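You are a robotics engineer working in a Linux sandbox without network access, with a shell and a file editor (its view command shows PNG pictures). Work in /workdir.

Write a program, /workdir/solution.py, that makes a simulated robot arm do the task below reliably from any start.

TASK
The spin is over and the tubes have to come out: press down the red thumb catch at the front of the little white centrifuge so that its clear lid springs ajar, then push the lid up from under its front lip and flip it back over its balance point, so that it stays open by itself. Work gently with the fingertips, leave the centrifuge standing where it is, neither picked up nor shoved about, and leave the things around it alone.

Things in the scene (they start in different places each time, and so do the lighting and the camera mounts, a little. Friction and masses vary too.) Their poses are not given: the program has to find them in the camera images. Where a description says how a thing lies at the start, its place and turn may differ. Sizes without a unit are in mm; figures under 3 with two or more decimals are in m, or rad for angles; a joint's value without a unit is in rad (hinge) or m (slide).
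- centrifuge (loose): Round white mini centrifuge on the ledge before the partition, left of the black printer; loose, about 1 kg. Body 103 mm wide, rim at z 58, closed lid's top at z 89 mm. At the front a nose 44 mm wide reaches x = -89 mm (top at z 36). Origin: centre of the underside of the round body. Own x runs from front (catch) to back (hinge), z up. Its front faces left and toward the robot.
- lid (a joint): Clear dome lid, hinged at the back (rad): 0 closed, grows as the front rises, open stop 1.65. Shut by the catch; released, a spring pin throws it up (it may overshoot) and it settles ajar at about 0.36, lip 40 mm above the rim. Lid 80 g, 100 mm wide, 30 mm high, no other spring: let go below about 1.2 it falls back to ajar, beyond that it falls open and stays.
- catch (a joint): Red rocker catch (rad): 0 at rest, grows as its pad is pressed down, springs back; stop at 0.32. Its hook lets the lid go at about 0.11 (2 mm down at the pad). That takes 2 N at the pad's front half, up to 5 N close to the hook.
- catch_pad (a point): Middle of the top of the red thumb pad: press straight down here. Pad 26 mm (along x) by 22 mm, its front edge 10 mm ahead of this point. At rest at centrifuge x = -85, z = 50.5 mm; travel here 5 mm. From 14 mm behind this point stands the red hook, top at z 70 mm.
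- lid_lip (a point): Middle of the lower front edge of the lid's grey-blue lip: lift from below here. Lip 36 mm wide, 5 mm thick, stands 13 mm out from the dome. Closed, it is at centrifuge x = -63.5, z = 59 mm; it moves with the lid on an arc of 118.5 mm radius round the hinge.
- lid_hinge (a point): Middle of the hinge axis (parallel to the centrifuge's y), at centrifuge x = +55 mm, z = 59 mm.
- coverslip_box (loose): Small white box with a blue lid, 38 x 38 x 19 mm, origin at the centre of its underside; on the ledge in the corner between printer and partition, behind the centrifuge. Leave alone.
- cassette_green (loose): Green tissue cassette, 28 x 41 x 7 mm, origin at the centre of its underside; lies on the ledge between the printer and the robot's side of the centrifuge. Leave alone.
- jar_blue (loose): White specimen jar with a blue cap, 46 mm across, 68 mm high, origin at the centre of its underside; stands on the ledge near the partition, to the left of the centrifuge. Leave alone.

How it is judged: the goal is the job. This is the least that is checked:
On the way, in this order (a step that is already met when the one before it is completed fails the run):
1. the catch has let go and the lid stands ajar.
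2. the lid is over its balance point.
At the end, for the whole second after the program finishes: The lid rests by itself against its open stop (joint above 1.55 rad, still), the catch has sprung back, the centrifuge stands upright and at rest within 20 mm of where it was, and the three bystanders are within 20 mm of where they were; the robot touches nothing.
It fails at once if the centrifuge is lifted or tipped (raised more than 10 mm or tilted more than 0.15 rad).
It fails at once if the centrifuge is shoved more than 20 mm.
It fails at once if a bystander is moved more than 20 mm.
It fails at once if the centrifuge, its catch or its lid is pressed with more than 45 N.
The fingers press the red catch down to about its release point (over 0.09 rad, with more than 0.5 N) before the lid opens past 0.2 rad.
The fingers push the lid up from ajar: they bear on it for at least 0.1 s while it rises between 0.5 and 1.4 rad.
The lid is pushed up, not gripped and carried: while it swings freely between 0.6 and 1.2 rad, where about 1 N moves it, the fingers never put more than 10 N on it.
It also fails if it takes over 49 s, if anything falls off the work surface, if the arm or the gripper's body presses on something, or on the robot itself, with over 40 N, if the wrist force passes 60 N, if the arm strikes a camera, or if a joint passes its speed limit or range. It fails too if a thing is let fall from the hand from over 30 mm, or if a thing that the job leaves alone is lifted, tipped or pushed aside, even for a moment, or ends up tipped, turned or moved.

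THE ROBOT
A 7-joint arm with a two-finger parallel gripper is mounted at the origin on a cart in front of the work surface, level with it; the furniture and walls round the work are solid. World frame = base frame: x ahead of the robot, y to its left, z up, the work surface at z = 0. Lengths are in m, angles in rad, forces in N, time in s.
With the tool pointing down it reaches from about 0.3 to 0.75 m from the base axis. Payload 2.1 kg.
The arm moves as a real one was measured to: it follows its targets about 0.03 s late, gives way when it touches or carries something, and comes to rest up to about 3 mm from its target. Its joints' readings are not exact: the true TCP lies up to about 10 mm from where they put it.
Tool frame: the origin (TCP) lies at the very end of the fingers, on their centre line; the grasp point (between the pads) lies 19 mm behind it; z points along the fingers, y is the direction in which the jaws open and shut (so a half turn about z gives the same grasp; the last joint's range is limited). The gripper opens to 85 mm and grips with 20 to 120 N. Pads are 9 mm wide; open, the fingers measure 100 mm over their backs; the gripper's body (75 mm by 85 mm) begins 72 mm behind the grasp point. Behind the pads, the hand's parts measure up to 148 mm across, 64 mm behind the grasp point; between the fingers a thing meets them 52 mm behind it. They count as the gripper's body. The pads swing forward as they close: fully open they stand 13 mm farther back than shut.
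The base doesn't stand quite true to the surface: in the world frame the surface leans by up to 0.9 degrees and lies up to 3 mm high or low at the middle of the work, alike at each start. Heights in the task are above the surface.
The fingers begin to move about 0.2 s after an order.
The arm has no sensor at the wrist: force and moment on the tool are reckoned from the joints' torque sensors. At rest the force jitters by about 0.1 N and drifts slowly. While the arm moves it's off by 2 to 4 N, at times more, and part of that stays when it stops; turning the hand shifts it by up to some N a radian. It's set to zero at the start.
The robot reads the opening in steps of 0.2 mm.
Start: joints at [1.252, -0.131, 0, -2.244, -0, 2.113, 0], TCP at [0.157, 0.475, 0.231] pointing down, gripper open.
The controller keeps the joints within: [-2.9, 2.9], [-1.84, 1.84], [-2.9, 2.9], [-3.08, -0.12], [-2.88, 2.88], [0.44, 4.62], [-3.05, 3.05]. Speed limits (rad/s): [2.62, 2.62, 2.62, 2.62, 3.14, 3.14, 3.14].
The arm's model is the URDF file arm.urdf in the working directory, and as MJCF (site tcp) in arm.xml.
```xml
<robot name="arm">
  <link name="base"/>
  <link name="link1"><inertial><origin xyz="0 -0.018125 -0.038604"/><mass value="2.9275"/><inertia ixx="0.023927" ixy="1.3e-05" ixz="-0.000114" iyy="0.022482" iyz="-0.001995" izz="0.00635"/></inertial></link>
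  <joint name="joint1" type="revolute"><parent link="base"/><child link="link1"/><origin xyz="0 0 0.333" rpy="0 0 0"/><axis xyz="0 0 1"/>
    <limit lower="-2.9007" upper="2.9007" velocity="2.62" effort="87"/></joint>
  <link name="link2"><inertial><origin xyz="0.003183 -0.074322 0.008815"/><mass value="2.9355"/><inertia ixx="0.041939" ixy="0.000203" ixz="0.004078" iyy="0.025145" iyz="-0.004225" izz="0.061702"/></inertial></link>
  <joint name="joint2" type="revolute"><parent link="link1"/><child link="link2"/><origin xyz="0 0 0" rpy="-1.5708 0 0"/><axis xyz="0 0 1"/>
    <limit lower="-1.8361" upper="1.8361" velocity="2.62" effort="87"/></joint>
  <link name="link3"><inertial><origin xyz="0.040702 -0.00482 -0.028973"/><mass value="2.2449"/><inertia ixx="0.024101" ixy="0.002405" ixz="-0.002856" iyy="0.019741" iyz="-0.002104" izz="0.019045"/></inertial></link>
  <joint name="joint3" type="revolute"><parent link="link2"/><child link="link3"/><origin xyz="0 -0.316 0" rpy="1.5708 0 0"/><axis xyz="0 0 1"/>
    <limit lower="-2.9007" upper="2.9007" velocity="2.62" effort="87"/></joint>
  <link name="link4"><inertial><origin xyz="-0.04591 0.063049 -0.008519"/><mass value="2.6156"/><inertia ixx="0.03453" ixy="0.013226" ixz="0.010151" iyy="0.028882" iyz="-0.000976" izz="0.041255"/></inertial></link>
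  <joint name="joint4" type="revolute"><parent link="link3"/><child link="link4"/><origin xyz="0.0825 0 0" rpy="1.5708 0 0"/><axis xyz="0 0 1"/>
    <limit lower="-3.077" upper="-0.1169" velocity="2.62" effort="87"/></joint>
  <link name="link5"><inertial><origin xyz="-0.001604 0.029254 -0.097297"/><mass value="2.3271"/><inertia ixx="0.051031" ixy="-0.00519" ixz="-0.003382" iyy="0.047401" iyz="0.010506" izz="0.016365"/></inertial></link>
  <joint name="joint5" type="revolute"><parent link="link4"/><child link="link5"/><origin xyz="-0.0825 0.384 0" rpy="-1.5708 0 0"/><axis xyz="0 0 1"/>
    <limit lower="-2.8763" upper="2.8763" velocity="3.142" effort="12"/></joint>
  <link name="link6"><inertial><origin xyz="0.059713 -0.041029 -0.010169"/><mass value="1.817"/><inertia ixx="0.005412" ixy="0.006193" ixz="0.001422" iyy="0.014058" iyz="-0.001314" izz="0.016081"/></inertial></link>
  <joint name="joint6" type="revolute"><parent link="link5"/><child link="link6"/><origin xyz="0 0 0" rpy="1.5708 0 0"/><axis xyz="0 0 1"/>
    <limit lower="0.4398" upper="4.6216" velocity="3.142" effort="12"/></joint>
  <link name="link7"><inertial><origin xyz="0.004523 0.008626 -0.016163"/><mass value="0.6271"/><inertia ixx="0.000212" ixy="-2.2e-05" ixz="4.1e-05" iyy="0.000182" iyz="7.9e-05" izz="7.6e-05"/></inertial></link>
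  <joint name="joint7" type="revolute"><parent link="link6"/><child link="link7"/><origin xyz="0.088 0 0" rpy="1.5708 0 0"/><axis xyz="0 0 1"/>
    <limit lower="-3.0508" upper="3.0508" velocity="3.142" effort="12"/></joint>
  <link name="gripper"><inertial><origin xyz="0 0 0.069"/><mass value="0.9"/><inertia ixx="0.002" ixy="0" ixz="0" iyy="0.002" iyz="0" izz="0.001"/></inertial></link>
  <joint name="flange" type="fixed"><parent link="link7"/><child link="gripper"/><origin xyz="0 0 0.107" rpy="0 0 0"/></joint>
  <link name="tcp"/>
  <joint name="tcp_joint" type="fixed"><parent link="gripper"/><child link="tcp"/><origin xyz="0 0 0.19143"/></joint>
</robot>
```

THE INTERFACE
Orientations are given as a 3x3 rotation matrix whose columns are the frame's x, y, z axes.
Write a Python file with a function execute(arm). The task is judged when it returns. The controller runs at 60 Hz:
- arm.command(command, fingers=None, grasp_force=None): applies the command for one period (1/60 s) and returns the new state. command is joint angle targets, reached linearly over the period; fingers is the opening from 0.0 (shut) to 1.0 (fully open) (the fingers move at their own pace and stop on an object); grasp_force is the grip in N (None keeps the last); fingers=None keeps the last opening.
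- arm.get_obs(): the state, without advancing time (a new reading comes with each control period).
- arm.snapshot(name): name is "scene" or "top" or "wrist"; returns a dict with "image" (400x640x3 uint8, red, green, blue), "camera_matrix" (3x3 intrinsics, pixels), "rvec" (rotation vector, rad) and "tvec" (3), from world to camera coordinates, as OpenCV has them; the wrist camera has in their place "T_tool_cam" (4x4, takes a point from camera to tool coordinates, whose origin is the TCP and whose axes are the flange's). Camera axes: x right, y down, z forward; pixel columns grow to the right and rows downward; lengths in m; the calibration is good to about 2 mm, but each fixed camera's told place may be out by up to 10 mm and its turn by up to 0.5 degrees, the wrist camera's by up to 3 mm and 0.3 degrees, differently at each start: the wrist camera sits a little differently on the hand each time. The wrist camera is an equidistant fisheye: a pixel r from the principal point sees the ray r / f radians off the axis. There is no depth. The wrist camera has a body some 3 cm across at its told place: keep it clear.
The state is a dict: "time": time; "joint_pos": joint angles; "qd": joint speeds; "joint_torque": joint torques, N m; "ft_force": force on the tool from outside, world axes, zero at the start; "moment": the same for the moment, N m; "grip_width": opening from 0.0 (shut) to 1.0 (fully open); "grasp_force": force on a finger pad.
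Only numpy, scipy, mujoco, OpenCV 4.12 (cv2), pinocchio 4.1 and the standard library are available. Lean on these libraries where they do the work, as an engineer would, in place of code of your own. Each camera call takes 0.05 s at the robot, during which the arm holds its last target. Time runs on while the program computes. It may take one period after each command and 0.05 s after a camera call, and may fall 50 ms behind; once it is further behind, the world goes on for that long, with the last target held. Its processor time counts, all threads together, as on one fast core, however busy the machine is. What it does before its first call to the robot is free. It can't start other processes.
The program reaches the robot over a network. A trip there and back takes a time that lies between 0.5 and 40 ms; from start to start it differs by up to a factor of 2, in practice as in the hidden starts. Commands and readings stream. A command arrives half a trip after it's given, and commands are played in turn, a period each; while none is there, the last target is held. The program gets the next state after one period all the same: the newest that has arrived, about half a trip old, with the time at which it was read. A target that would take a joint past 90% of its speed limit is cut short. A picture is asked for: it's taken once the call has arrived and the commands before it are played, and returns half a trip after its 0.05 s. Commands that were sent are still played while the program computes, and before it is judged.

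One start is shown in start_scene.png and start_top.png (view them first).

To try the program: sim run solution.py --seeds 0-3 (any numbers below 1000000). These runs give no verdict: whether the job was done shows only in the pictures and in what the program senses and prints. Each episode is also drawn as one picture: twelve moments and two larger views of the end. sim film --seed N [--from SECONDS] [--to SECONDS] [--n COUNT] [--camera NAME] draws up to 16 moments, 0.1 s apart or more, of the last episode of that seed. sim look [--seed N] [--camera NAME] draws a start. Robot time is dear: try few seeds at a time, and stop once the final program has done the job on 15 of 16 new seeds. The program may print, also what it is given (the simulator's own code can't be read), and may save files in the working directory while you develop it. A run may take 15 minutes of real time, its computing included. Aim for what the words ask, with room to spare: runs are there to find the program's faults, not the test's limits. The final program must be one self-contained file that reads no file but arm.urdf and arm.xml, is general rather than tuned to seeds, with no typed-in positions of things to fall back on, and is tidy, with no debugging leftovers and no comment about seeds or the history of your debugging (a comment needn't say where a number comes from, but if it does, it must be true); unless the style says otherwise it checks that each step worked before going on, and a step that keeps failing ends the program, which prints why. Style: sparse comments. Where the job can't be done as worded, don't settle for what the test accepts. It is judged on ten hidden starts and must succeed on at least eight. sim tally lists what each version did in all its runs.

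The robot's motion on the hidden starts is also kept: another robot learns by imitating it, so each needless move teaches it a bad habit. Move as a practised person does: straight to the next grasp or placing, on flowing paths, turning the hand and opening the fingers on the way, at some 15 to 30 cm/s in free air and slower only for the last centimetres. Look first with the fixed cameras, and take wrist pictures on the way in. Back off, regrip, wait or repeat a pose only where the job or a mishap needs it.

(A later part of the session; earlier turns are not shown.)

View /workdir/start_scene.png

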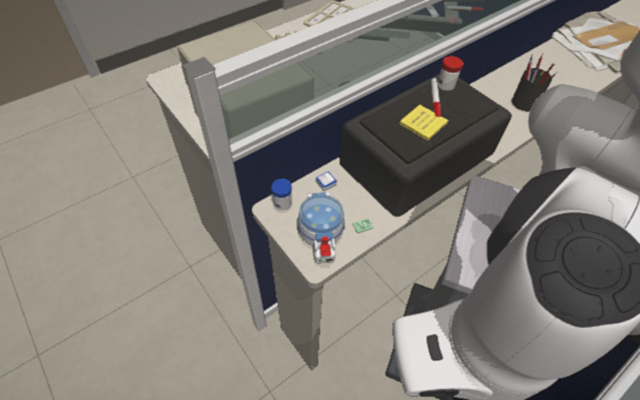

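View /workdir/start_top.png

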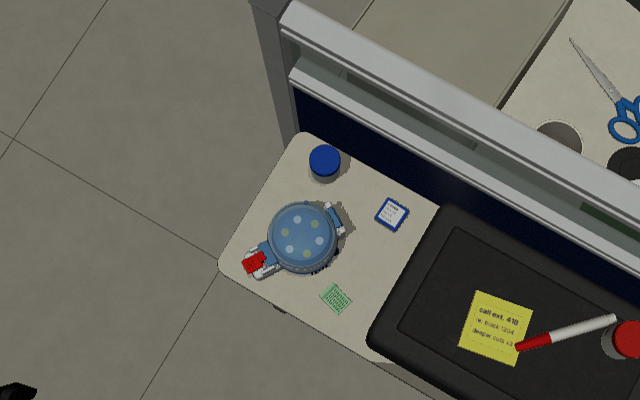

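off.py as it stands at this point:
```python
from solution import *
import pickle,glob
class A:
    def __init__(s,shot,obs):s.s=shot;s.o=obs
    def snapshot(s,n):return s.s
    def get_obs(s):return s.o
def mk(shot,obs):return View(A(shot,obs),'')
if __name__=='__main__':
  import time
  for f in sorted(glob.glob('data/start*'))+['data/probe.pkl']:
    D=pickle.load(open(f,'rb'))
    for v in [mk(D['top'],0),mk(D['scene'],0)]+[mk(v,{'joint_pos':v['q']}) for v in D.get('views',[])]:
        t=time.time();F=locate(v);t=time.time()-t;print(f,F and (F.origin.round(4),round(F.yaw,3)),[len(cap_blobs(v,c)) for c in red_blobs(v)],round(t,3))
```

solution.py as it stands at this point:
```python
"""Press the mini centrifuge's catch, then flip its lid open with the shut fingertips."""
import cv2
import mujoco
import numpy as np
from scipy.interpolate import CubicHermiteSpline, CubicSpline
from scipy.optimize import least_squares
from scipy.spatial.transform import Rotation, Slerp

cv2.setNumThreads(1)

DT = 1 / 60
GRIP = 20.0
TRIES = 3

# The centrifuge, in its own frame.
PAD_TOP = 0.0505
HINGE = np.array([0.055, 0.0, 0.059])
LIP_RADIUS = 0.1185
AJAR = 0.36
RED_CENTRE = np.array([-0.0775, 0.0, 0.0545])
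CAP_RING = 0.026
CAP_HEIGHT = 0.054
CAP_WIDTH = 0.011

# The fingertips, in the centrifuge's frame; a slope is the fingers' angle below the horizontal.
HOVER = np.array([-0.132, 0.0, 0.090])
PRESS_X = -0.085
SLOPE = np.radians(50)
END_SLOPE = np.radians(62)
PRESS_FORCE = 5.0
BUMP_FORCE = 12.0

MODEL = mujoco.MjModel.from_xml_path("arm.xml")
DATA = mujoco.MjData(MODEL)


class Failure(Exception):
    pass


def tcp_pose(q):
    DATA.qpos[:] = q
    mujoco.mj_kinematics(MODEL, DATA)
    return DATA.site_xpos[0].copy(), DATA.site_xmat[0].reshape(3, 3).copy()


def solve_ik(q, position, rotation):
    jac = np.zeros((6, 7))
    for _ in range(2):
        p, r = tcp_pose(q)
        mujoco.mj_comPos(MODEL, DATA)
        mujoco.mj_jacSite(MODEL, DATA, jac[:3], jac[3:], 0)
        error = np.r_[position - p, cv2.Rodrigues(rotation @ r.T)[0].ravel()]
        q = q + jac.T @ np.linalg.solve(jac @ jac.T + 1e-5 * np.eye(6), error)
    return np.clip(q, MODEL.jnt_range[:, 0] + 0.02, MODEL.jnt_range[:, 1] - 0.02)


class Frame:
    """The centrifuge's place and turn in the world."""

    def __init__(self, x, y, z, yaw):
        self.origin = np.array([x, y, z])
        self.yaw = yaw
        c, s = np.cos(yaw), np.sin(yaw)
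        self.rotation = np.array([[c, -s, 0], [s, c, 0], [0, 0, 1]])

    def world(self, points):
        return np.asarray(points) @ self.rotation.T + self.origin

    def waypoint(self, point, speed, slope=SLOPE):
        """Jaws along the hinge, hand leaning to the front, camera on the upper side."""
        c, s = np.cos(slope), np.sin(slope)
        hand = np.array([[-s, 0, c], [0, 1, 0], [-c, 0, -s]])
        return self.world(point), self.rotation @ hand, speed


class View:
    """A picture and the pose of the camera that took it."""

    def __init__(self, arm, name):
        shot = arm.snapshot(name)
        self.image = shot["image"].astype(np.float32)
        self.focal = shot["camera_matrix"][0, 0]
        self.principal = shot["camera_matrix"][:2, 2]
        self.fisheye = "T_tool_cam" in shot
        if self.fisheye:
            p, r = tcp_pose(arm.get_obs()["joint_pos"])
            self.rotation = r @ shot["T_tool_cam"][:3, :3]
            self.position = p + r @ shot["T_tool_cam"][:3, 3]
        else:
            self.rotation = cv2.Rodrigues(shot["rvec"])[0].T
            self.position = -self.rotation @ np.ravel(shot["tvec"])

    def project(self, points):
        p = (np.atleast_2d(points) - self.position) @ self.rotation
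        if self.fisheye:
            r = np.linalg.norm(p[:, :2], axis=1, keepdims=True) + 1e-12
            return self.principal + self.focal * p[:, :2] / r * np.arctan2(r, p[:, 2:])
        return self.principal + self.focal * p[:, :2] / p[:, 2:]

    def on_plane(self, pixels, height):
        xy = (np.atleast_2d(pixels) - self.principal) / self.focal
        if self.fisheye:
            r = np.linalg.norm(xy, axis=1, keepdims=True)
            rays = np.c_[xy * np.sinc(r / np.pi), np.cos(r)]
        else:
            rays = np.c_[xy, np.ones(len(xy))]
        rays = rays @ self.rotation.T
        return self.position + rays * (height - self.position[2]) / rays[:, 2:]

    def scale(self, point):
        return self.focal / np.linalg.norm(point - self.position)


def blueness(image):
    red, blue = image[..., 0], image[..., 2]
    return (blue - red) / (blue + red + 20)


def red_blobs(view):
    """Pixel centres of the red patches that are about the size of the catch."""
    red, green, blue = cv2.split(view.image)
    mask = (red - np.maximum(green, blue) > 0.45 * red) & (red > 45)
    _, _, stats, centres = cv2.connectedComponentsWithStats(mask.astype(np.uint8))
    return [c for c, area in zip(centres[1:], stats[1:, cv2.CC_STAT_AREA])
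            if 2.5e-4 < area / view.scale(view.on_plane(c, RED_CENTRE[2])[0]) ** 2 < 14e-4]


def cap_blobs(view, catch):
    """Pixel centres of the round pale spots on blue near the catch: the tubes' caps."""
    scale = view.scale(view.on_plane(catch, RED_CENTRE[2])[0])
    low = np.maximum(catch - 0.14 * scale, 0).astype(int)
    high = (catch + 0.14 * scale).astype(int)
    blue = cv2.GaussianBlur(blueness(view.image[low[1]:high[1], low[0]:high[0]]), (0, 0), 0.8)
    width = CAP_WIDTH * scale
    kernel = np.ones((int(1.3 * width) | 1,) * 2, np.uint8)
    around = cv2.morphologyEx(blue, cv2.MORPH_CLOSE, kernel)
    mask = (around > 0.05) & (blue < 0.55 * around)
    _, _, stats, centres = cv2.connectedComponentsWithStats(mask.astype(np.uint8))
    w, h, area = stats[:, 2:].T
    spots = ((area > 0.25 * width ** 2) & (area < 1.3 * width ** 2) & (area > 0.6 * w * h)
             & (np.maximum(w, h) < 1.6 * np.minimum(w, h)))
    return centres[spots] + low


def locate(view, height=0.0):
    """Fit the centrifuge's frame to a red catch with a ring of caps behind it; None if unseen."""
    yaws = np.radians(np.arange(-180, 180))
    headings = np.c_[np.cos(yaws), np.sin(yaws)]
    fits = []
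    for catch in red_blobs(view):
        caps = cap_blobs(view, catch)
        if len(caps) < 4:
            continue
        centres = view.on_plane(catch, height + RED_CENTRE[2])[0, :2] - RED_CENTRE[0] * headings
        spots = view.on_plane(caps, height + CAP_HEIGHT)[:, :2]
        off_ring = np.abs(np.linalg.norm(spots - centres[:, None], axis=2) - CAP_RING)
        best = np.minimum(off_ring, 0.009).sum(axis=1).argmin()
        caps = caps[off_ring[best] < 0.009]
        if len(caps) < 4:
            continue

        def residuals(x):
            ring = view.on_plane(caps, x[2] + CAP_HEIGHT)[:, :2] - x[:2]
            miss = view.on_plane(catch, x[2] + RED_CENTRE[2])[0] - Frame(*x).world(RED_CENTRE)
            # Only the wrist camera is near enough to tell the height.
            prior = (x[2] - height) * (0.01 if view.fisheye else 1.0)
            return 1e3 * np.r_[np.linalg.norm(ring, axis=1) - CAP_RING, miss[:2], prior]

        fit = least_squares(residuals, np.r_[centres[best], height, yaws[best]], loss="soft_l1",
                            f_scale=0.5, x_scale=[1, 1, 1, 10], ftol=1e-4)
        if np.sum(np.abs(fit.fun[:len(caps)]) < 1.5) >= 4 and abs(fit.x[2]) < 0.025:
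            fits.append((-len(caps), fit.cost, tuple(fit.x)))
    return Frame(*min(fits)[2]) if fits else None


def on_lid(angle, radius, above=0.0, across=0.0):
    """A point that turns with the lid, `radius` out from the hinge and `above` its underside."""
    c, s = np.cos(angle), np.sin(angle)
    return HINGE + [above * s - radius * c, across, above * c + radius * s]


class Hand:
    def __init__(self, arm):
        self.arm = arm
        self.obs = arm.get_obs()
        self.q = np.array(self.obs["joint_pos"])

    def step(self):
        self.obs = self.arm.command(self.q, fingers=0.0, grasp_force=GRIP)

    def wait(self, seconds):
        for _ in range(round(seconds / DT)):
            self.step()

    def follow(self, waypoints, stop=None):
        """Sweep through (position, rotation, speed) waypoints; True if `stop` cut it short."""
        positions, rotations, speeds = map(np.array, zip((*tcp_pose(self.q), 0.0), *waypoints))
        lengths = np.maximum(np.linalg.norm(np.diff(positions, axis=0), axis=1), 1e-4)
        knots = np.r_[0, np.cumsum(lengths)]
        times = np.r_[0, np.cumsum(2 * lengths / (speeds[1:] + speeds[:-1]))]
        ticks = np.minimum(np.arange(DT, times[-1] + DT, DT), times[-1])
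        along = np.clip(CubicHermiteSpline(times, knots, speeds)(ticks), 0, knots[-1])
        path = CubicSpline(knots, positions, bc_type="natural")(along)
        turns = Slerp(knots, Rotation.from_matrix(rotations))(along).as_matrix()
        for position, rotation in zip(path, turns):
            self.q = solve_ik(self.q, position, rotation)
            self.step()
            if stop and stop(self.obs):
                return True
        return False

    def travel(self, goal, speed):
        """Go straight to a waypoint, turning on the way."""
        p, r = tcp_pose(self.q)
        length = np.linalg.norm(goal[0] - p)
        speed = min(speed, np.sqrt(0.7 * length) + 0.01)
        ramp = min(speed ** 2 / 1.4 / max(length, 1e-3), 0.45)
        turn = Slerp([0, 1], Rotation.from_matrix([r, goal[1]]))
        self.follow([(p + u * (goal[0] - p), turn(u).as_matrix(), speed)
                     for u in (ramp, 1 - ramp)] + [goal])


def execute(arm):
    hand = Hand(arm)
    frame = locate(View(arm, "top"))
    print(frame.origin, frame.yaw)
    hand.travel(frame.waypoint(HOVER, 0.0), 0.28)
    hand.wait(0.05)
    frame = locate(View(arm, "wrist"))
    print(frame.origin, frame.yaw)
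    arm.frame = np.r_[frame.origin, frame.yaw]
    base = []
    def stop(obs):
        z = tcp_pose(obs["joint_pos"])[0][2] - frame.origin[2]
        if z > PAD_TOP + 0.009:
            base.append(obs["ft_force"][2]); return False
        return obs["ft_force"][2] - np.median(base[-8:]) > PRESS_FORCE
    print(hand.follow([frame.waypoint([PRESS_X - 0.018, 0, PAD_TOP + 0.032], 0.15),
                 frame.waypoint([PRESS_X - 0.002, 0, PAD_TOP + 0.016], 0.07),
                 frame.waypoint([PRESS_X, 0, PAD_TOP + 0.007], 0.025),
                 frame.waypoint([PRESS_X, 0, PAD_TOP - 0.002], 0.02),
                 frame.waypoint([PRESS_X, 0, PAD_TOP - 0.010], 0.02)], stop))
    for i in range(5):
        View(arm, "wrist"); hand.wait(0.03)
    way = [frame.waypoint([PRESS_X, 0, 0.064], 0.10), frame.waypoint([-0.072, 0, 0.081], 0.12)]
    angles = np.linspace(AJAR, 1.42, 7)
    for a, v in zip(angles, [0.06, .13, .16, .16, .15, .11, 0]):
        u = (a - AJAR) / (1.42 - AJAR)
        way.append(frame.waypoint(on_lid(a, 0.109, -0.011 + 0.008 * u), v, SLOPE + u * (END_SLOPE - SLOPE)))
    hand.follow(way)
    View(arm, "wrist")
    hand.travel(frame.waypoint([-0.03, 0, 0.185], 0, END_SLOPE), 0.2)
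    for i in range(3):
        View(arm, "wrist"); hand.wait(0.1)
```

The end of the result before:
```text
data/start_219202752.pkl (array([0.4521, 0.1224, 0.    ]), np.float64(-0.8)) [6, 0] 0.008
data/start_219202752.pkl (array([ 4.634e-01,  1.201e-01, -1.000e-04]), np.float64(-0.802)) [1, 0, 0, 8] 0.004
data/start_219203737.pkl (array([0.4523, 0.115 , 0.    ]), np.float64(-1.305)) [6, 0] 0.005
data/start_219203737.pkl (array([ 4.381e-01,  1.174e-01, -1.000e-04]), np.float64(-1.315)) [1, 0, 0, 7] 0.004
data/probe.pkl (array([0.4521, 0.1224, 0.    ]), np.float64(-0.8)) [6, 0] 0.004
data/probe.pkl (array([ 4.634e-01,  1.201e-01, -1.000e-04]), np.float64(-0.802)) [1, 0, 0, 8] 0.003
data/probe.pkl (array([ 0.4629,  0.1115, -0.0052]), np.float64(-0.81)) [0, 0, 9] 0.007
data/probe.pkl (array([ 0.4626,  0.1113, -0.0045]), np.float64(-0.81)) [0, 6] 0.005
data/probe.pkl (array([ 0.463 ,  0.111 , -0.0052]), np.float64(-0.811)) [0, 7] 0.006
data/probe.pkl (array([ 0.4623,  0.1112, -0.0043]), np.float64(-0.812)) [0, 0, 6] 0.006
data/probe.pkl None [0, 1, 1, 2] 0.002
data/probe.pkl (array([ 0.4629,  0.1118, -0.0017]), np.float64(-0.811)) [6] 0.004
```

```bash
cd /workdir; cat solution.py tail.py > dev.py; sim run dev.py --seeds 0; cat > show.py <<'E'
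from off import *
import sys
np.set_printoptions(precision=1,suppress=True,linewidth=160)
f=sys.argv[1] if len(sys.argv)>1 else sorted(glob.glob('data/run*'))[-1]
D=pickle.load(open(f,'rb'));F=Frame(*[x for x in D['frames'] if x is not None][-1])
L=lambda q:(tcp_pose(q)[0]-F.origin)@F.rotation*1e3
for i,(q,o) in enumerate(D['log']):
    if o['time']>1.9 and (i%4==0 or L(q)[2]<62): print(round(o['time'],2),L(q),L(o['joint_pos']),o['ft_force']@F.rotation)
I=[cv2.resize(s['image'][:300,140:440,::-1],None,fx=1.3,fy=1.3) for n,s,o in D['shots'] if n=='wrist'];print([round(o['time'],2) for n,s,o in D['shots']])
I+=[I[0]*0]*(-len(I)%4);cv2.imwrite('m.png',np.vstack([np.hstack(I[i:i+4]) for i in range(0,len(I),4)]))
E
python3 show.py
```

View /workdir/m.png

```text
seed 0: ran (8.1 s)
  peaks (forces smoothed over 0.04 s; joint_speed as a share of its limit): {'wrist_N': 6.12, 'joint_speed': 0.21}
  printed:
    [4.52319476e-01 1.14963563e-01 2.05758524e-05] -1.3049815302415522
    [ 0.44958154  0.11579597 -0.00502896] -1.3099421721075926
    True
    data/run_219604748.pkl [[0.4523, 0.115, 0.0, -1.305], [0.4496, 0.1158, -0.005, -1.3099]]
seed 0 drawn, picture: /workdir/pics/film_4_0.png
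1 run
1.93 [-130.4    1.8   95. ] [-130.     1.8   94. ] [-0.1 -1.7 -5.5]
2.0 [-129.3    1.7   94.6] [-130.1    1.9   94.1] [-0.3 -1.6 -5.7]
2.07 [-126.6    1.5   93.6] [-129.4    1.6   93.8] [-0.8 -1.9 -5.8]
2.13 [-122.5    1.1   91.9] [-126.6    1.1   92.9] [-1.5 -2.2 -6.4]
2.2 [-116.8    0.7   89.6] [-121.7    0.9   90.7] [-2.1 -2.5 -5.4]
2.27 [-109.7    0.3   86.2] [-114.7    0.6   87.7] [-1.5 -4.8 -4.5]
2.33 [-101.3   -0.    81.4] [-106.4    0.3   83.9] [-0.8 -3.7 -4.7]
2.4 [-94.   -0.1  76. ] [-97.4  -0.   79.1] [-0.2 -3.9 -6. ]
2.47 [-89.3  -0.   70.7] [-89.8  -0.4  73.6] [ 0.9 -3.6 -4.5]
2.53 [-86.8   0.   66. ] [-85.3  -0.7  68.2] [ 2.  -3.9 -4.4]
2.6 [-85.7   0.   62.2] [-84.2  -0.7  63.6] [ 1.5 -2.5 -4.8]
2.62 [-85.5   0.   61.3] [-84.2  -0.7  62.5] [ 0.7 -2.4 -4.4]
2.63 [-85.3   0.   60.5] [-84.3  -0.7  61.5] [ 1.1 -2.2 -4.6]
2.65 [-85.2   0.   59.8] [-84.5  -0.8  60.6] [ 1.  -2.3 -4.8]
2.67 [-85.2   0.   59.2] [-84.6  -0.9  59.7] [ 0.5 -2.6 -4.8]
2.68 [-85.1   0.   58.6] [-84.6  -1.   58.8] [ 0.7 -2.8 -4.9]
2.7 [-85.    0.   58.1] [-84.7  -1.   58.1] [ 0.7 -3.1 -5.2]
2.72 [-85.    0.   57.6] [-84.7  -1.1  57.4] [ 0.4 -3.2 -5.5]
2.73 [-85.   -0.   57.2] [-84.7  -1.1  56.8] [ 0.9 -3.3 -5.5]
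2.75 [-85.   -0.   56.8] [-84.8  -1.1  56.3] [ 1.1 -3.3 -5.1]
2.77 [-84.9  -0.   56.3] [-84.8  -1.1  55.9] [ 0.7 -3.1 -4.4]
2.78 [-84.9  -0.   55.9] [-84.7  -1.1  55.6] [ 0.1 -3.4 -4.2]
2.8 [-84.9  -0.   55.5] [-84.8  -1.1  55.4] [ 0.1 -3.8 -3.8]
2.82 [-84.9  -0.   55.1] [-84.8  -1.   55.2] [ 0.1 -4.  -3.5]
2.83 [-84.9  -0.   54.7] [-84.8  -1.   55.1] [ 0.3 -4.1 -3.3]
2.85 [-84.9  -0.   54.4] [-84.8  -1.   55.1] [ 0.4 -4.2 -3.2]
2.87 [-84.9  -0.   54. ] [-84.8  -1.   55. ] [ 0.3 -4.4 -3.1]
2.88 [-84.9  -0.   53.6] [-84.9  -1.   54.9] [ 0.2 -4.1 -3. ]
2.9 [-84.9  -0.   53.2] [-84.9  -1.   54.8] [ 0.2 -4.  -2.9]
2.92 [-84.9  -0.   52.8] [-84.9  -1.   54.6] [ 0.  -3.9 -2.8]
2.93 [-84.9  -0.   52.4] [-84.9  -1.   54.4] [-0.1 -3.7 -2.7]
2.95 [-84.9  -0.   52.1] [-85.   -1.   54.1] [-0.3 -3.7 -2.2]
2.97 [-84.9  -0.   51.7] [-85.   -1.   53.8] [-0.5 -3.6 -2.2]
2.98 [-84.9  -0.   51.3] [-85.1  -1.   53.4] [-0.9 -3.7 -2.3]
3.0 [-84.9  -0.   51. ] [-85.2  -1.   53. ] [-0.8 -3.6 -2.5]
3.02 [-84.9  -0.   50.6] [-85.2  -1.   52.6] [-0.9 -3.7 -2.7]
3.03 [-85.   -0.   50.3] [-85.3  -1.   52.1] [-1.  -3.2 -2.8]
3.05 [-85.   -0.   49.9] [-85.3  -1.   51.6] [-1.  -2.6 -2.9]
3.07 [-85.   -0.   49.6] [-85.4  -1.   51.2] [-0.9 -2.3 -2.9]
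3.08 [-85.   -0.   49.2] [-85.4  -1.   50.7] [-1.  -2.3 -3. ]
3.1 [-85.   -0.   48.9] [-85.4  -1.   50.3] [-1.  -2.4 -2.9]
3.12 [-85.   -0.   48.6] [-85.5  -1.   49.9] [-0.9 -2.5 -3.1]
3.13 [-85.    0.   48.2] [-85.5  -1.   49.5] [-0.4 -2.7 -3.2]
3.15 [-85.    0.   47.9] [-85.5  -1.   49.1] [-0.2 -2.8 -3.3]
3.17 [-85.    0.   47.6] [-85.5  -1.   48.8] [-0.2 -2.5 -3.2]
3.18 [-85.    0.   47.2] [-85.5  -1.   48.5] [-0.6 -3.  -0.9]
3.2 [-85.    0.   46.9] [-85.5  -1.   48.3] [-1.4 -3.7  1.6]
3.27 [-85.    0.   46.9] [-85.6  -0.7  48.5] [ 0.2 -3.3 -0.2]
3.29 [-85.    0.   46.9] [-85.6  -0.7  48.5] [ 0.4 -3.5 -0.2]
3.37 [-85.    0.   46.9] [-85.6  -0.7  48.5] [ 0.4 -3.6 -0.2]
3.38 [-85.    0.   46.9] [-85.6  -0.7  48.5] [ 0.3 -3.5 -0.3]
3.47 [-85.    0.   46.9] [-85.6  -0.7  48.5] [ 0.1 -3.7 -0.2]
3.48 [-85.    0.   46.9] [-85.6  -0.7  48.5] [ 0.2 -3.6 -0.1]
3.56 [-85.    0.   46.9] [-85.6  -0.7  48.5] [ 0.1 -3.7 -0.1]
3.58 [-85.    0.   46.9] [-85.6  -0.7  48.5] [ 0.1 -3.7 -0.2]
3.65 [-85.    0.   46.9] [-85.6  -0.7  48.5] [ 0.1 -3.7 -0.2]
3.67 [-85.    0.   46.9] [-85.6  -0.7  48.5] [ 0.2 -3.7 -0.2]
3.68 [-85.    0.   46.9] [-85.6  -0.7  48.5] [ 0.1 -3.7 -0.2]
3.7 [-85.    0.   47.1] [-85.6  -0.7  48.5] [ 0.1 -3.7 -0.2]
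3.72 [-85.1   0.   47.3] [-85.6  -0.7  48.5] [ 0.1 -3.7 -0.3]
3.73 [-85.1   0.   47.6] [-85.6  -0.7  48.5] [ 0.1 -3.6 -0.3]
3.75 [-85.1   0.   47.9] [-85.6  -0.7  48.5] [ 0.1 -3.7 -0.4]
3.77 [-85.2   0.   48.4] [-85.6  -0.6  48.5] [ 0.2 -3.8 -0.4]
3.78 [-85.2   0.   48.9] [-85.6  -0.6  48.5] [ 0.4 -4.  -0.6]
3.8 [-85.3   0.   49.5] [-85.6  -0.6  48.5] [ 0.4 -3.9 -1.3]
3.82 [-85.4   0.   50.2] [-85.6  -0.6  48.6] [ 0.7 -3.5 -2.2]
3.83 [-85.4   0.   51. ] [-85.6  -0.5  48.8] [ 0.8 -3.6 -2.7]
3.85 [-85.5   0.   51.8] [-85.6  -0.5  48.9] [ 1.  -3.9 -2.8]
3.87 [-85.6   0.   52.8] [-85.6  -0.4  49.2] [ 0.8 -4.  -3.3]
3.88 [-85.7   0.   53.8] [-85.6  -0.4  49.6] [ 0.9 -3.7 -3.6]
3.9 [-85.7   0.   54.9] [-85.6  -0.3  50.2] [ 0.8 -3.9 -3.8]
3.92 [-85.7   0.   56.1] [-85.6  -0.2  50.9] [ 0.4 -3.8 -4.1]
3.93 [-85.7   0.   57.3] [-85.6  -0.1  51.7] [ 0.2 -4.5 -4.2]
3.95 [-85.7   0.   58.7] [-85.5   0.   52.8] [ 0.7 -4.3 -4.5]
3.97 [-85.6   0.   60.1] [-85.5   0.1  54. ] [ 0.8 -4.  -5. ]
3.98 [-85.4   0.   61.6] [-85.4   0.3  55.3] [ 0.5 -3.7 -4.7]
4.03 [-84.3  -0.   66.5] [-85.5   1.   60.1] [-1.1 -3.3 -4.7]
4.1 [-81.1  -0.   73.1] [-84.8   1.6  67.7] [-1.5 -3.2 -4.5]
4.17 [-75.8  -0.   78.7] [-81.4   1.4  75.5] [-2.3 -3.  -3.9]
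4.23 [-68.5   0.   82.2] [-75.2   1.1  81.6] [-0.6 -2.4 -3.2]
4.3 [-61.2   0.   83.6] [-66.2   0.4  84.8] [ 0.3 -2.2 -4.9]
4.37 [-55.4   0.   84.8] [-57.3   0.1  85.1] [ 1.4 -4.8 -6.2]
4.43 [-51.5   0.   86.6] [-51.1   0.4  84.4] [ 0.8 -3.8 -6.4]
4.5 [-48.9  -0.   89.5] [-48.4   0.6  85.1] [ 0.  -3.9 -5.6]
4.57 [-46.7  -0.   94.7] [-48.7   1.1  88.3] [-0.1 -3.8 -6.4]
4.63 [-44.8  -0.  102.4] [-48.1   2.   94.5] [-1.3 -5.2 -6.1]
4.7 [-41.8  -0.  111. ] [-45.4   2.4 103.6] [-1.4 -4.2 -4.7]
4.77 [-36.7  -0.  119.1] [-41.    2.7 114.2] [-0.5 -3.9 -5. ]
4.83 [-30.2  -0.  127.3] [-34.8   2.7 123.9] [-0.9 -3.5 -4.1]
4.9 [-23.1  -0.  135.3] [-27.1   2.2 132.3] [-1.1 -3.9 -4.3]
4.97 [-15.3  -0.  142.6] [-19.1   2.  139.8] [-1.2 -4.7 -4.7]
5.03 [ -7.1  -0.  148.8] [-11.1   1.9 146.5] [-0.5 -3.7 -3.3]
5.1 [  1.4  -0.  154.1] [ -2.4   1.7 152.4] [-0.5 -4.5 -3.1]
5.17 [  9.3  -0.  158.1] [  6.4   1.5 157.3] [ 0.9 -5.3 -2. ]
5.23 [ 16.5  -0.  161.1] [ 14.6   1.4 160.9] [ 0.5 -4.2 -1.8]
5.3 [ 22.7  -0.  163.1] [ 21.7   1.2 163.2] [ 0.1 -3.2 -3.2]
5.37 [ 27.8  -0.  164.4] [ 27.3   1.  164.5] [-0.6 -4.  -2.9]
5.43 [ 31.6  -0.  165.4] [ 31.5   0.8 165.1] [ 0.9 -3.9 -3.2]
5.5 [ 34.2  -0.  166. ] [ 34.6   0.9 165.6] [ 0.4 -3.7 -3.6]
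5.57 [ 35.5  -0.  166.3] [ 36.4   0.9 166. ] [ 0.7 -3.7 -3.5]
5.69 [ 35.6  -0.  166.3] [ 37.    0.8 166.3] [ 0.1 -4.1 -3.7]
5.76 [ 33.3  -0.  167. ] [ 36.5   0.7 166.2] [ 0.4 -3.6 -3.7]
5.83 [ 28.1  -0.  168.5] [ 34.    0.8 166.1] [ 0.9 -4.1 -4.4]
5.89 [ 19.9  -0.  170.8] [ 27.6   1.3 167. ] [ 2.  -2.6 -4.4]
5.96 [  8.6  -0.  174. ] [ 17.7   1.3 169.7] [ 3.  -3.4 -3.9]
6.03 [ -4.2  -0.  177.6] [  4.3   1.  173.9] [-1.  -3.8 -4.2]
6.09 [-15.1  -0.  180.8] [-10.2   0.5 178.8] [-2.4 -3.1 -5.5]
6.16 [-23.  -0. 183.] [-21.9   0.1 182.7] [-3.1 -3.6 -3.6]
6.22 [-28.   -0.  184.4] [-28.5  -0.  184.6] [-0.5 -3.  -3.7]
6.29 [-30.  -0. 185.] [-30.7   0.3 184.8] [-0.7 -2.6 -4.2]
6.42 [-30.  -0. 185.] [-29.7   0.5 184.6] [ 0.3 -2.8 -3.9]
6.55 [-30.  -0. 185.] [-29.5   0.5 184.6] [ 0.2 -2.7 -3.8]
6.62 [-30.  -0. 185.] [-29.5   0.5 184.6] [-0.  -2.7 -3.8]
6.74 [-30.  -0. 185.] [-29.5   0.5 184.6] [-0.1 -2.7 -3.9]
[0.06, 1.92, 3.26, 3.35, 3.45, 3.54, 3.63, 5.67, 6.38, 6.53, 6.69]
```

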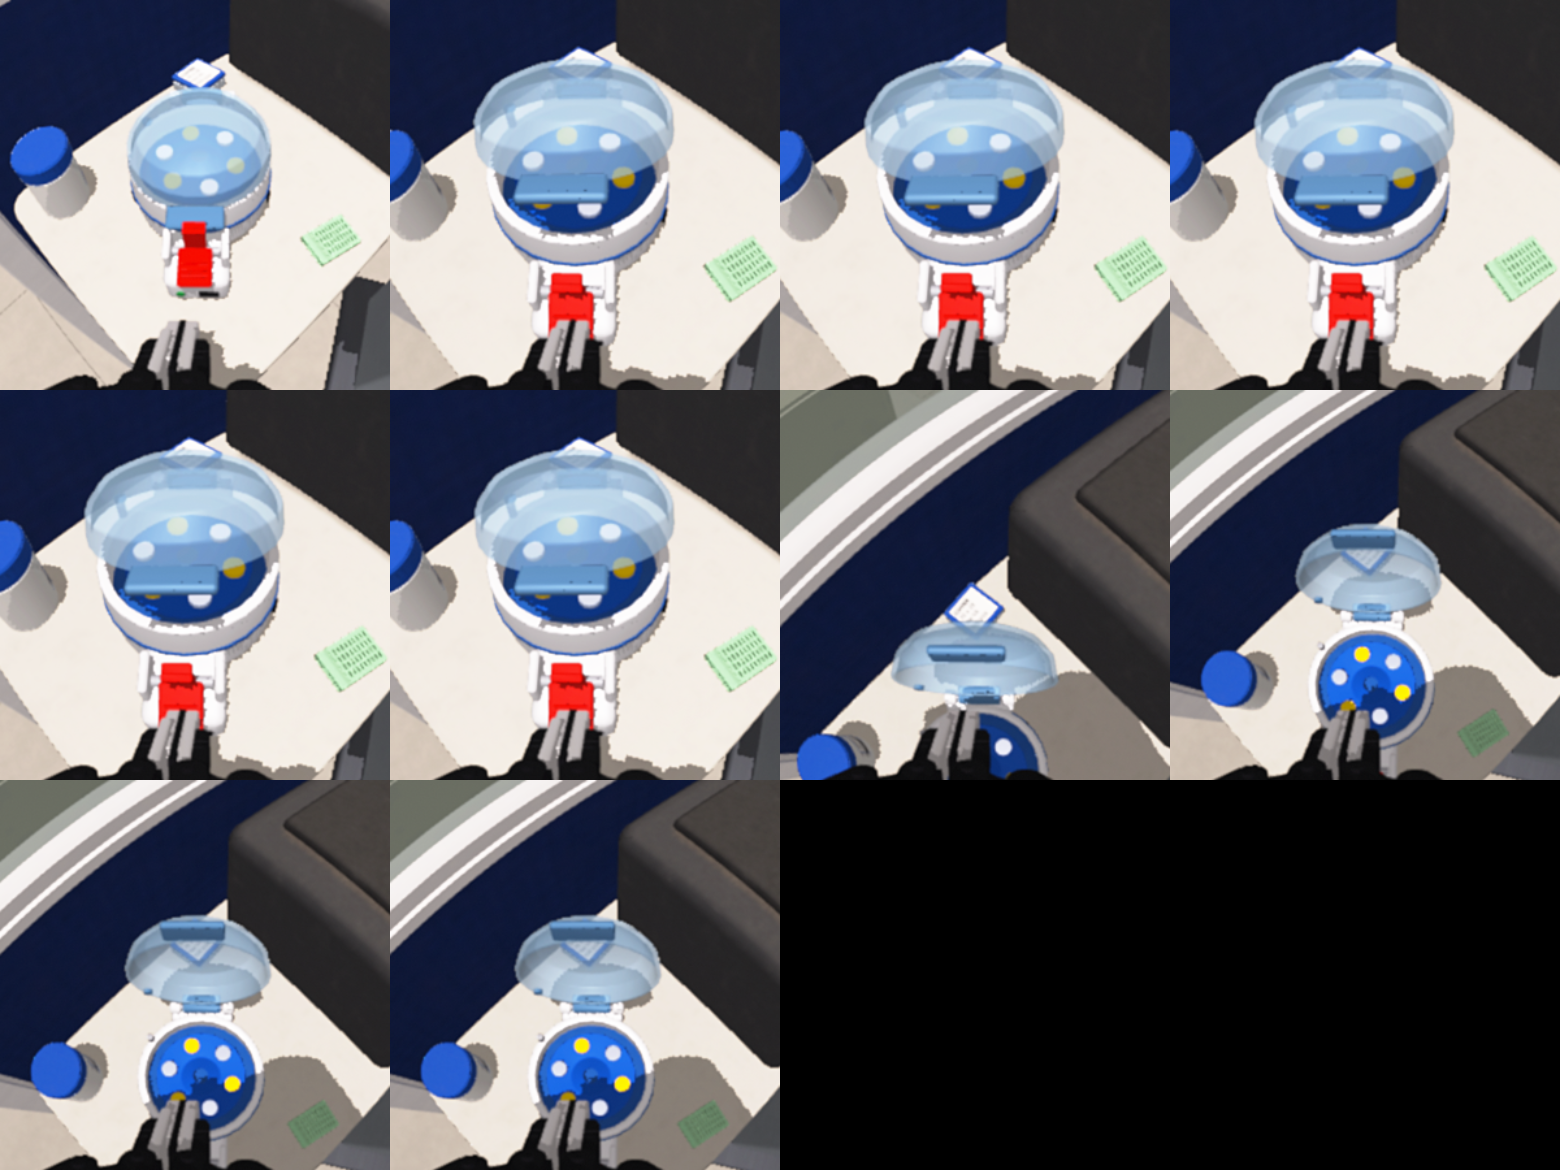

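View /workdir/pics/film_4_0.png

```bash
cd /workdir; sim film --seed 0 --from 4.0 --to 5.9 --n 12
```

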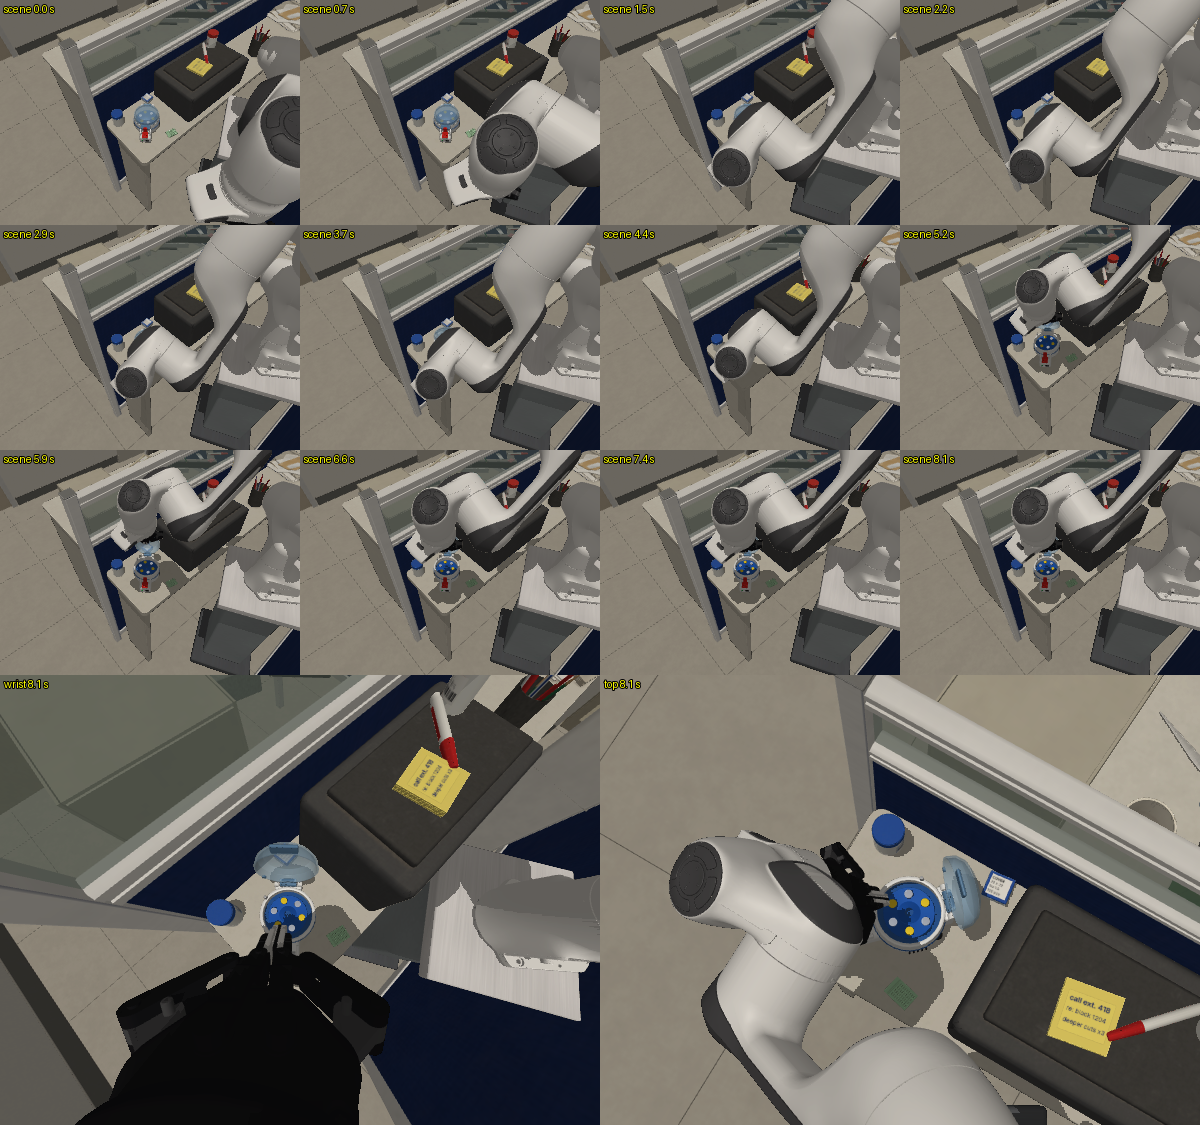

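```text
picture: /workdir/pics/part_0_0.png
```

```bash
cd /workdir; sim film --seed 0 --from 4.2 --to 5.7 --n 16 --camera wrist; ls -t pics | head -1; cp pics/$(ls -t pics | head -1) z.png
```

View /workdir/z.png

```text
picture: /workdir/pics/part_1_0.png
part_1_0.png
```

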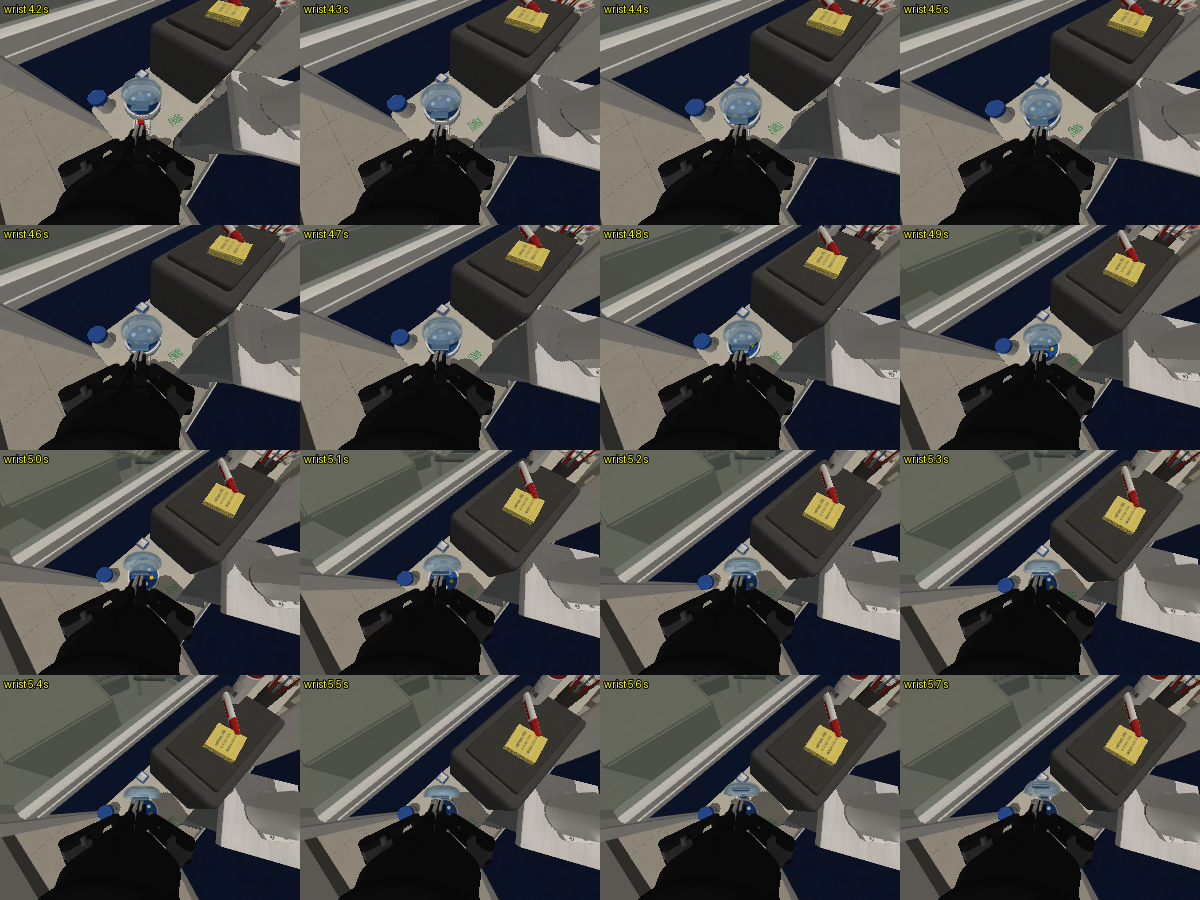

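```bash
cd /workdir; python3 - <<'E'
s=open('solution.py').read()
s=s[:s.index('def execute(arm):')]
s=s.replace('''LIP_RADIUS = 0.1185
AJAR = 0.36
''','''AJAR = 0.36
OPEN = 1.65
ROTOR_TOP = 0.048
''').replace('''PRESS_FORCE = 5.0
BUMP_FORCE = 12.0
''','''LET_GO = 1.42
CLEAR = np.array([-0.015, 0.0, 0.180])
PRESS_FORCE = 5.0
BUMP_FORCE = 10.0
''').replace('''        return self.focal / np.linalg.norm(point - self.position)
''','''        return self.focal / np.linalg.norm(point - self.position)

    def colours(self, points):
        u, v = np.clip(np.rint(self.project(points)), 0, np.array(self.image.shape[1::-1]) - 1).T
        return self.image[v.astype(int), u.astype(int)]
''').replace('''class Hand:
''','''def lip_seen(view, frame, angle):
    """Is the lip's grey-blue where this lid angle would put it, either side of the hook?"""
    points = [on_lid(angle, radius, 0.003, across)
              for radius in (0.109, 0.112, 0.115) for across in (-0.014, -0.011, 0.011, 0.014)]
    blue = blueness(view.colours(frame.world(points)))
    return np.mean((blue > 0.09) & (blue < 0.5)) > 0.6


def rotor_bare(view, frame):
    """The rotor is deep blue in the open and pale through the lid."""
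    grid = np.linspace(-0.024, 0.024, 9)
    points = [(x, y, ROTOR_TOP) for x in grid[4:] for y in grid]
    return np.median(blueness(view.colours(frame.world(points)))) > 0.42


class Hand:
''')
s+='''def survey(arm):
    frames = [f for f in (locate(View(arm, name)) for name in ("top", "scene")) if f]
    if not frames:
        raise Failure("neither fixed camera shows the centrifuge")
    frames = [f for f in frames if np.linalg.norm(f.origin - frames[0].origin) < 0.05]
    yaw = np.angle(sum(np.exp(1j * f.yaw) for f in frames))
    return Frame(*np.mean([f.origin for f in frames], axis=0), yaw)


def approach(hand, frame):
    """Come up to the catch and refine the frame with the wrist camera."""
    for attempt in range(TRIES):
        hand.travel(frame.waypoint(HOVER + attempt * np.array([-0.015, 0, 0.015]), 0.0), 0.28)
        hand.wait(0.05)
        seen = locate(View(hand.arm, "wrist"), frame.origin[2])
        if seen and np.linalg.norm(seen.origin - frame.origin) < 0.05:
            return seen
    raise Failure("the wrist camera does not show the centrifuge")


def press_catch(hand, frame, force):
    """Press until the catch is felt at its stop; True if the lid has then left its seat."""
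    in_air = [hand.obs["ft_force"][2]]

    def at_stop(obs):
        if tcp_pose(obs["joint_pos"])[0][2] > frame.origin[2] + PAD_TOP + 0.010:
            in_air.append(obs["ft_force"][2])
        return obs["ft_force"][2] - np.median(in_air[-8:]) > force

    # Distance short of the pressing line, height over the pad, speed.
    steps = [(0.018, 0.032, 0.15), (0.002, 0.017, 0.08), (0.0, 0.008, 0.025),
             (0.0, -0.002, 0.02), (0.0, -0.011, 0.015)]
    hand.follow([frame.waypoint([PRESS_X - short, 0, PAD_TOP + height], speed)
                 for short, height, speed in steps], at_stop)
    return not lip_seen(View(hand.arm, "wrist"), frame, 0.0)


def flip_lid(hand, frame, lead_in):
    """Slip under the lip and follow its arc over the balance point; True if the lid stays open."""
    path = [frame.waypoint(lead_in, 0.10), frame.waypoint([-0.072, 0, 0.081], 0.12)]
    speeds = [0.07, 0.14, 0.17, 0.17, 0.16, 0.12, 0.0]
    for u, speed in zip(np.linspace(0, 1, len(speeds)), speeds):
        tip = on_lid(AJAR + u * (LET_GO - AJAR), 0.108, -0.011 + 0.008 * u)
        path.append(frame.waypoint(tip, speed, SLOPE + u * (END_SLOPE - SLOPE)))
    before = hand.obs["ft_force"]

    def shoving(obs):
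        return np.linalg.norm((obs["ft_force"] - before)[:2]) > BUMP_FORCE

    if hand.follow(path, shoving):
        return False
    hand.travel(frame.waypoint(CLEAR, 0.0, END_SLOPE), 0.2)
    view = View(hand.arm, "wrist")
    return lip_seen(view, frame, OPEN) and rotor_bare(view, frame)


def open_centrifuge(hand):
    frame = survey(hand.arm)
    for attempt in range(TRIES):
        frame = approach(hand, frame)
        if press_catch(hand, frame, PRESS_FORCE + 3 * attempt):
            break
        print("The lid is still shut.")
        hand.travel(frame.waypoint([PRESS_X, 0, HOVER[2]], 0.0), 0.15)
    else:
        raise Failure("the catch does not let the lid go")

    lead_in = [PRESS_X, 0, 0.064]
    for _ in range(TRIES):
        if flip_lid(hand, frame, lead_in):
            return
        print("The lid did not stay open.")
        hand.travel(frame.waypoint(HOVER, 0.0), 0.2)
        lead_in = [-0.105, 0, 0.082]
    raise Failure("the lid does not stay open")


def execute(arm):
    try:
        open_centrifuge(Hand(arm))
        print("The lid is open.")
    except Failure as reason:
        print(f"Stopped: {reason}.")
'''
open('solution.py','w').write(s)
E
cat > stats.py <<'E'
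from off import *
import sys
np.set_printoptions(precision=2,suppress=True,linewidth=200)
rows=[]
for f in sorted(glob.glob('data/run*'))[-int(sys.argv[1]):]:
    D=pickle.load(open(f,'rb'));fr=[x for x in D['frames'] if x is not None];F=Frame(*fr[-1])
    L=lambda q:(tcp_pose(q)[0]-F.origin)@F.rotation*1e3
    P=np.array([L(o['joint_pos']) for q,o in D['log']]);Fo=np.array([o['ft_force'] for q,o in D['log']]);i=P[:,2].argmin()
    W=[mk(s,o) for n,s,o in D['shots'] if n=='wrist']
    def lip(v,a):
        b=blueness(v.colours(F.world([on_lid(a,r,.003,y) for r in (.109,.112,.115) for y in (-.014,-.011,.011,.014)])));return '%.2f/%.2f'%(np.median(b),np.mean((b>.09)&(b<.5)))
    g=np.linspace(-.024,.024,9);rot=lambda v:np.median(blueness(v.colours(F.world([(x,y,ROTOR_TOP) for x in g[4:] for y in g]))))
    print(f[-13:-4],'yaw %.2f'%F.yaw,'coarse',((np.mean(fr[:-1],0)[:3]-F.origin)@F.rotation*1e3).round(0),'low',P[i].round(1),'dF %.1f'%np.linalg.norm((Fo[i:]-Fo[i])[:,:2],axis=1).max(),'caps',max(len(cap_blobs(W[0],c)) for c in red_blobs(W[0])),'shut',lip(W[0],0),lip(W[1],0),'open',lip(W[-1],OPEN),'rotor %.2f %.2f'%(rot(W[0]),rot(W[-1])),'T %.1f'%D['log'][-1][1]['time'])
    col=[]
    for v,a in((W[0],0),(W[1],AJAR),(W[-1],OPEN)):
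        im=v.image[...,::-1].astype(np.uint8).copy()
        for p in v.project(F.world([on_lid(a,.1185,0,y) for y in(-.018,.018)])):cv2.circle(im,tuple(np.int32(p+.5)),1,(0,255,0),-1)
        col.append(im[20:290,190:390])
    rows.append(np.vstack(col))
rows+=[rows[0]*0]*(-len(rows)%8 if len(rows)>8 else 0)
cv2.imwrite('m.png',np.vstack([np.hstack(rows[i:i+8]) for i in range(0,len(rows),8)]))
E
python3 stats.py 1; cat solution.py tail.py > dev.py; sim run dev.py --seeds 1-5; python3 stats.py 5
```

View /workdir/m.png

```text
219604748 yaw -1.31 coarse [2. 2. 5.] low [-85.5  -1.   48.3] dF 4.4 caps 9 shut 0.30/1.00 -0.01/0.25 open 0.32/1.00 rotor 0.20 0.70 T 6.8
seed 1: ran (7.14 s)
  peaks (forces smoothed over 0.04 s; joint_speed as a share of its limit): {'wrist_N': 6.64, 'joint_speed': 0.32}
  printed:
    The lid is open.
    data/run_219696219.pkl [[0.4521, 0.1224, 0.0, -0.7997], [0.4634, 0.1201, -0.0001, -0.8022], [0.463, 0.1112, -0.0057, -0.8102]]
seed 2: ran (6.96 s)
  peaks (forces smoothed over 0.04 s; joint_speed as a share of its limit): {'wrist_N': 6.25, 'joint_speed': 0.23}
  printed:
    The lid is open.
    data/run_219696501.pkl [[0.4608, 0.1575, 0.0, -1.1314], [0.4456, 0.1727, -0.0001, -1.1456], [0.4544, 0.1548, -0.0064, -1.1513]]
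seed 3: ran (7.13 s)
  peaks (forces smoothed over 0.04 s; joint_speed as a share of its limit): {'wrist_N': 7.63, 'joint_speed': 0.29}
  printed:
    The lid is open.
    data/run_219695510.pkl [[0.4418, 0.1151, 0.0, -0.8778], [0.4436, 0.1296, -0.0001, -0.8844], [0.4433, 0.1223, -0.0039, -0.8946]]
seed 4: ran (7.09 s)
  peaks (forces smoothed over 0.04 s; joint_speed as a share of its limit): {'wrist_N': 6.66, 'joint_speed': 0.22}
  printed:
    The lid is open.
    data/run_219698163.pkl [[0.4648, 0.1254, -0.0, -1.301], [0.4719, 0.1252, -0.0, -1.2889], [0.4786, 0.1207, -0.0049, -1.3037]]
seed 5: ran (7.17 s)
  peaks (forces smoothed over 0.04 s; joint_speed as a share of its limit): {'wrist_N': 7.31, 'joint_speed': 0.22}
  printed:
    The lid is open.
    data/run_219707485.pkl [[0.4584, 0.1102, -0.0, -1.2631], [0.4664, 0.1124, -0.0, -1.2612], [0.4635, 0.1068, -0.0036, -1.2777]]
seed 1 drawn, picture: /workdir/pics/film_9_1.png
seed 2 drawn, picture: /workdir/pics/film_9_2.png
seed 3 drawn, picture: /workdir/pics/film_9_3.png
seed 4 drawn, picture: /workdir/pics/film_9_4.png
seed 5 drawn, picture: /workdir/pics/film_9_5.png
5 run
219695510 yaw -0.89 coarse [-0. -0.  4.] low [-86.   -0.8  46.8] dF 6.9 caps 6 shut 0.28/1.00 -0.02/0.25 open 0.27/1.00 rotor 0.17 0.52 T 5.8
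219696219 yaw -0.81 coarse [-11.   3.   6.] low [-85.9  -0.9  48.8] dF 8.0 caps 6 shut 0.18/1.00 -0.07/0.17 open 0.17/1.00 rotor 0.15 0.57 T 5.8
219696501 yaw -1.15 coarse [-10.   3.   6.] low [-85.4  -1.1  49.8] dF 4.6 caps 6 shut 0.29/1.00 -0.02/0.25 open 0.30/1.00 rotor 0.17 0.66 T 5.6
219698163 yaw -1.30 coarse [-7. -9.  5.] low [-85.6  -0.9  49.7] dF 4.9 caps 6 shut 0.27/1.00 -0.02/0.17 open 0.25/1.00 rotor 0.16 0.56 T 5.7
219707485 yaw -1.28 coarse [-5.  0.  4.] low [-85.9  -0.7  48.4] dF 8.6 caps 7 shut 0.26/1.00 -0.06/0.25 open 0.21/0.83 rotor 0.14 0.61 T 5.8
```

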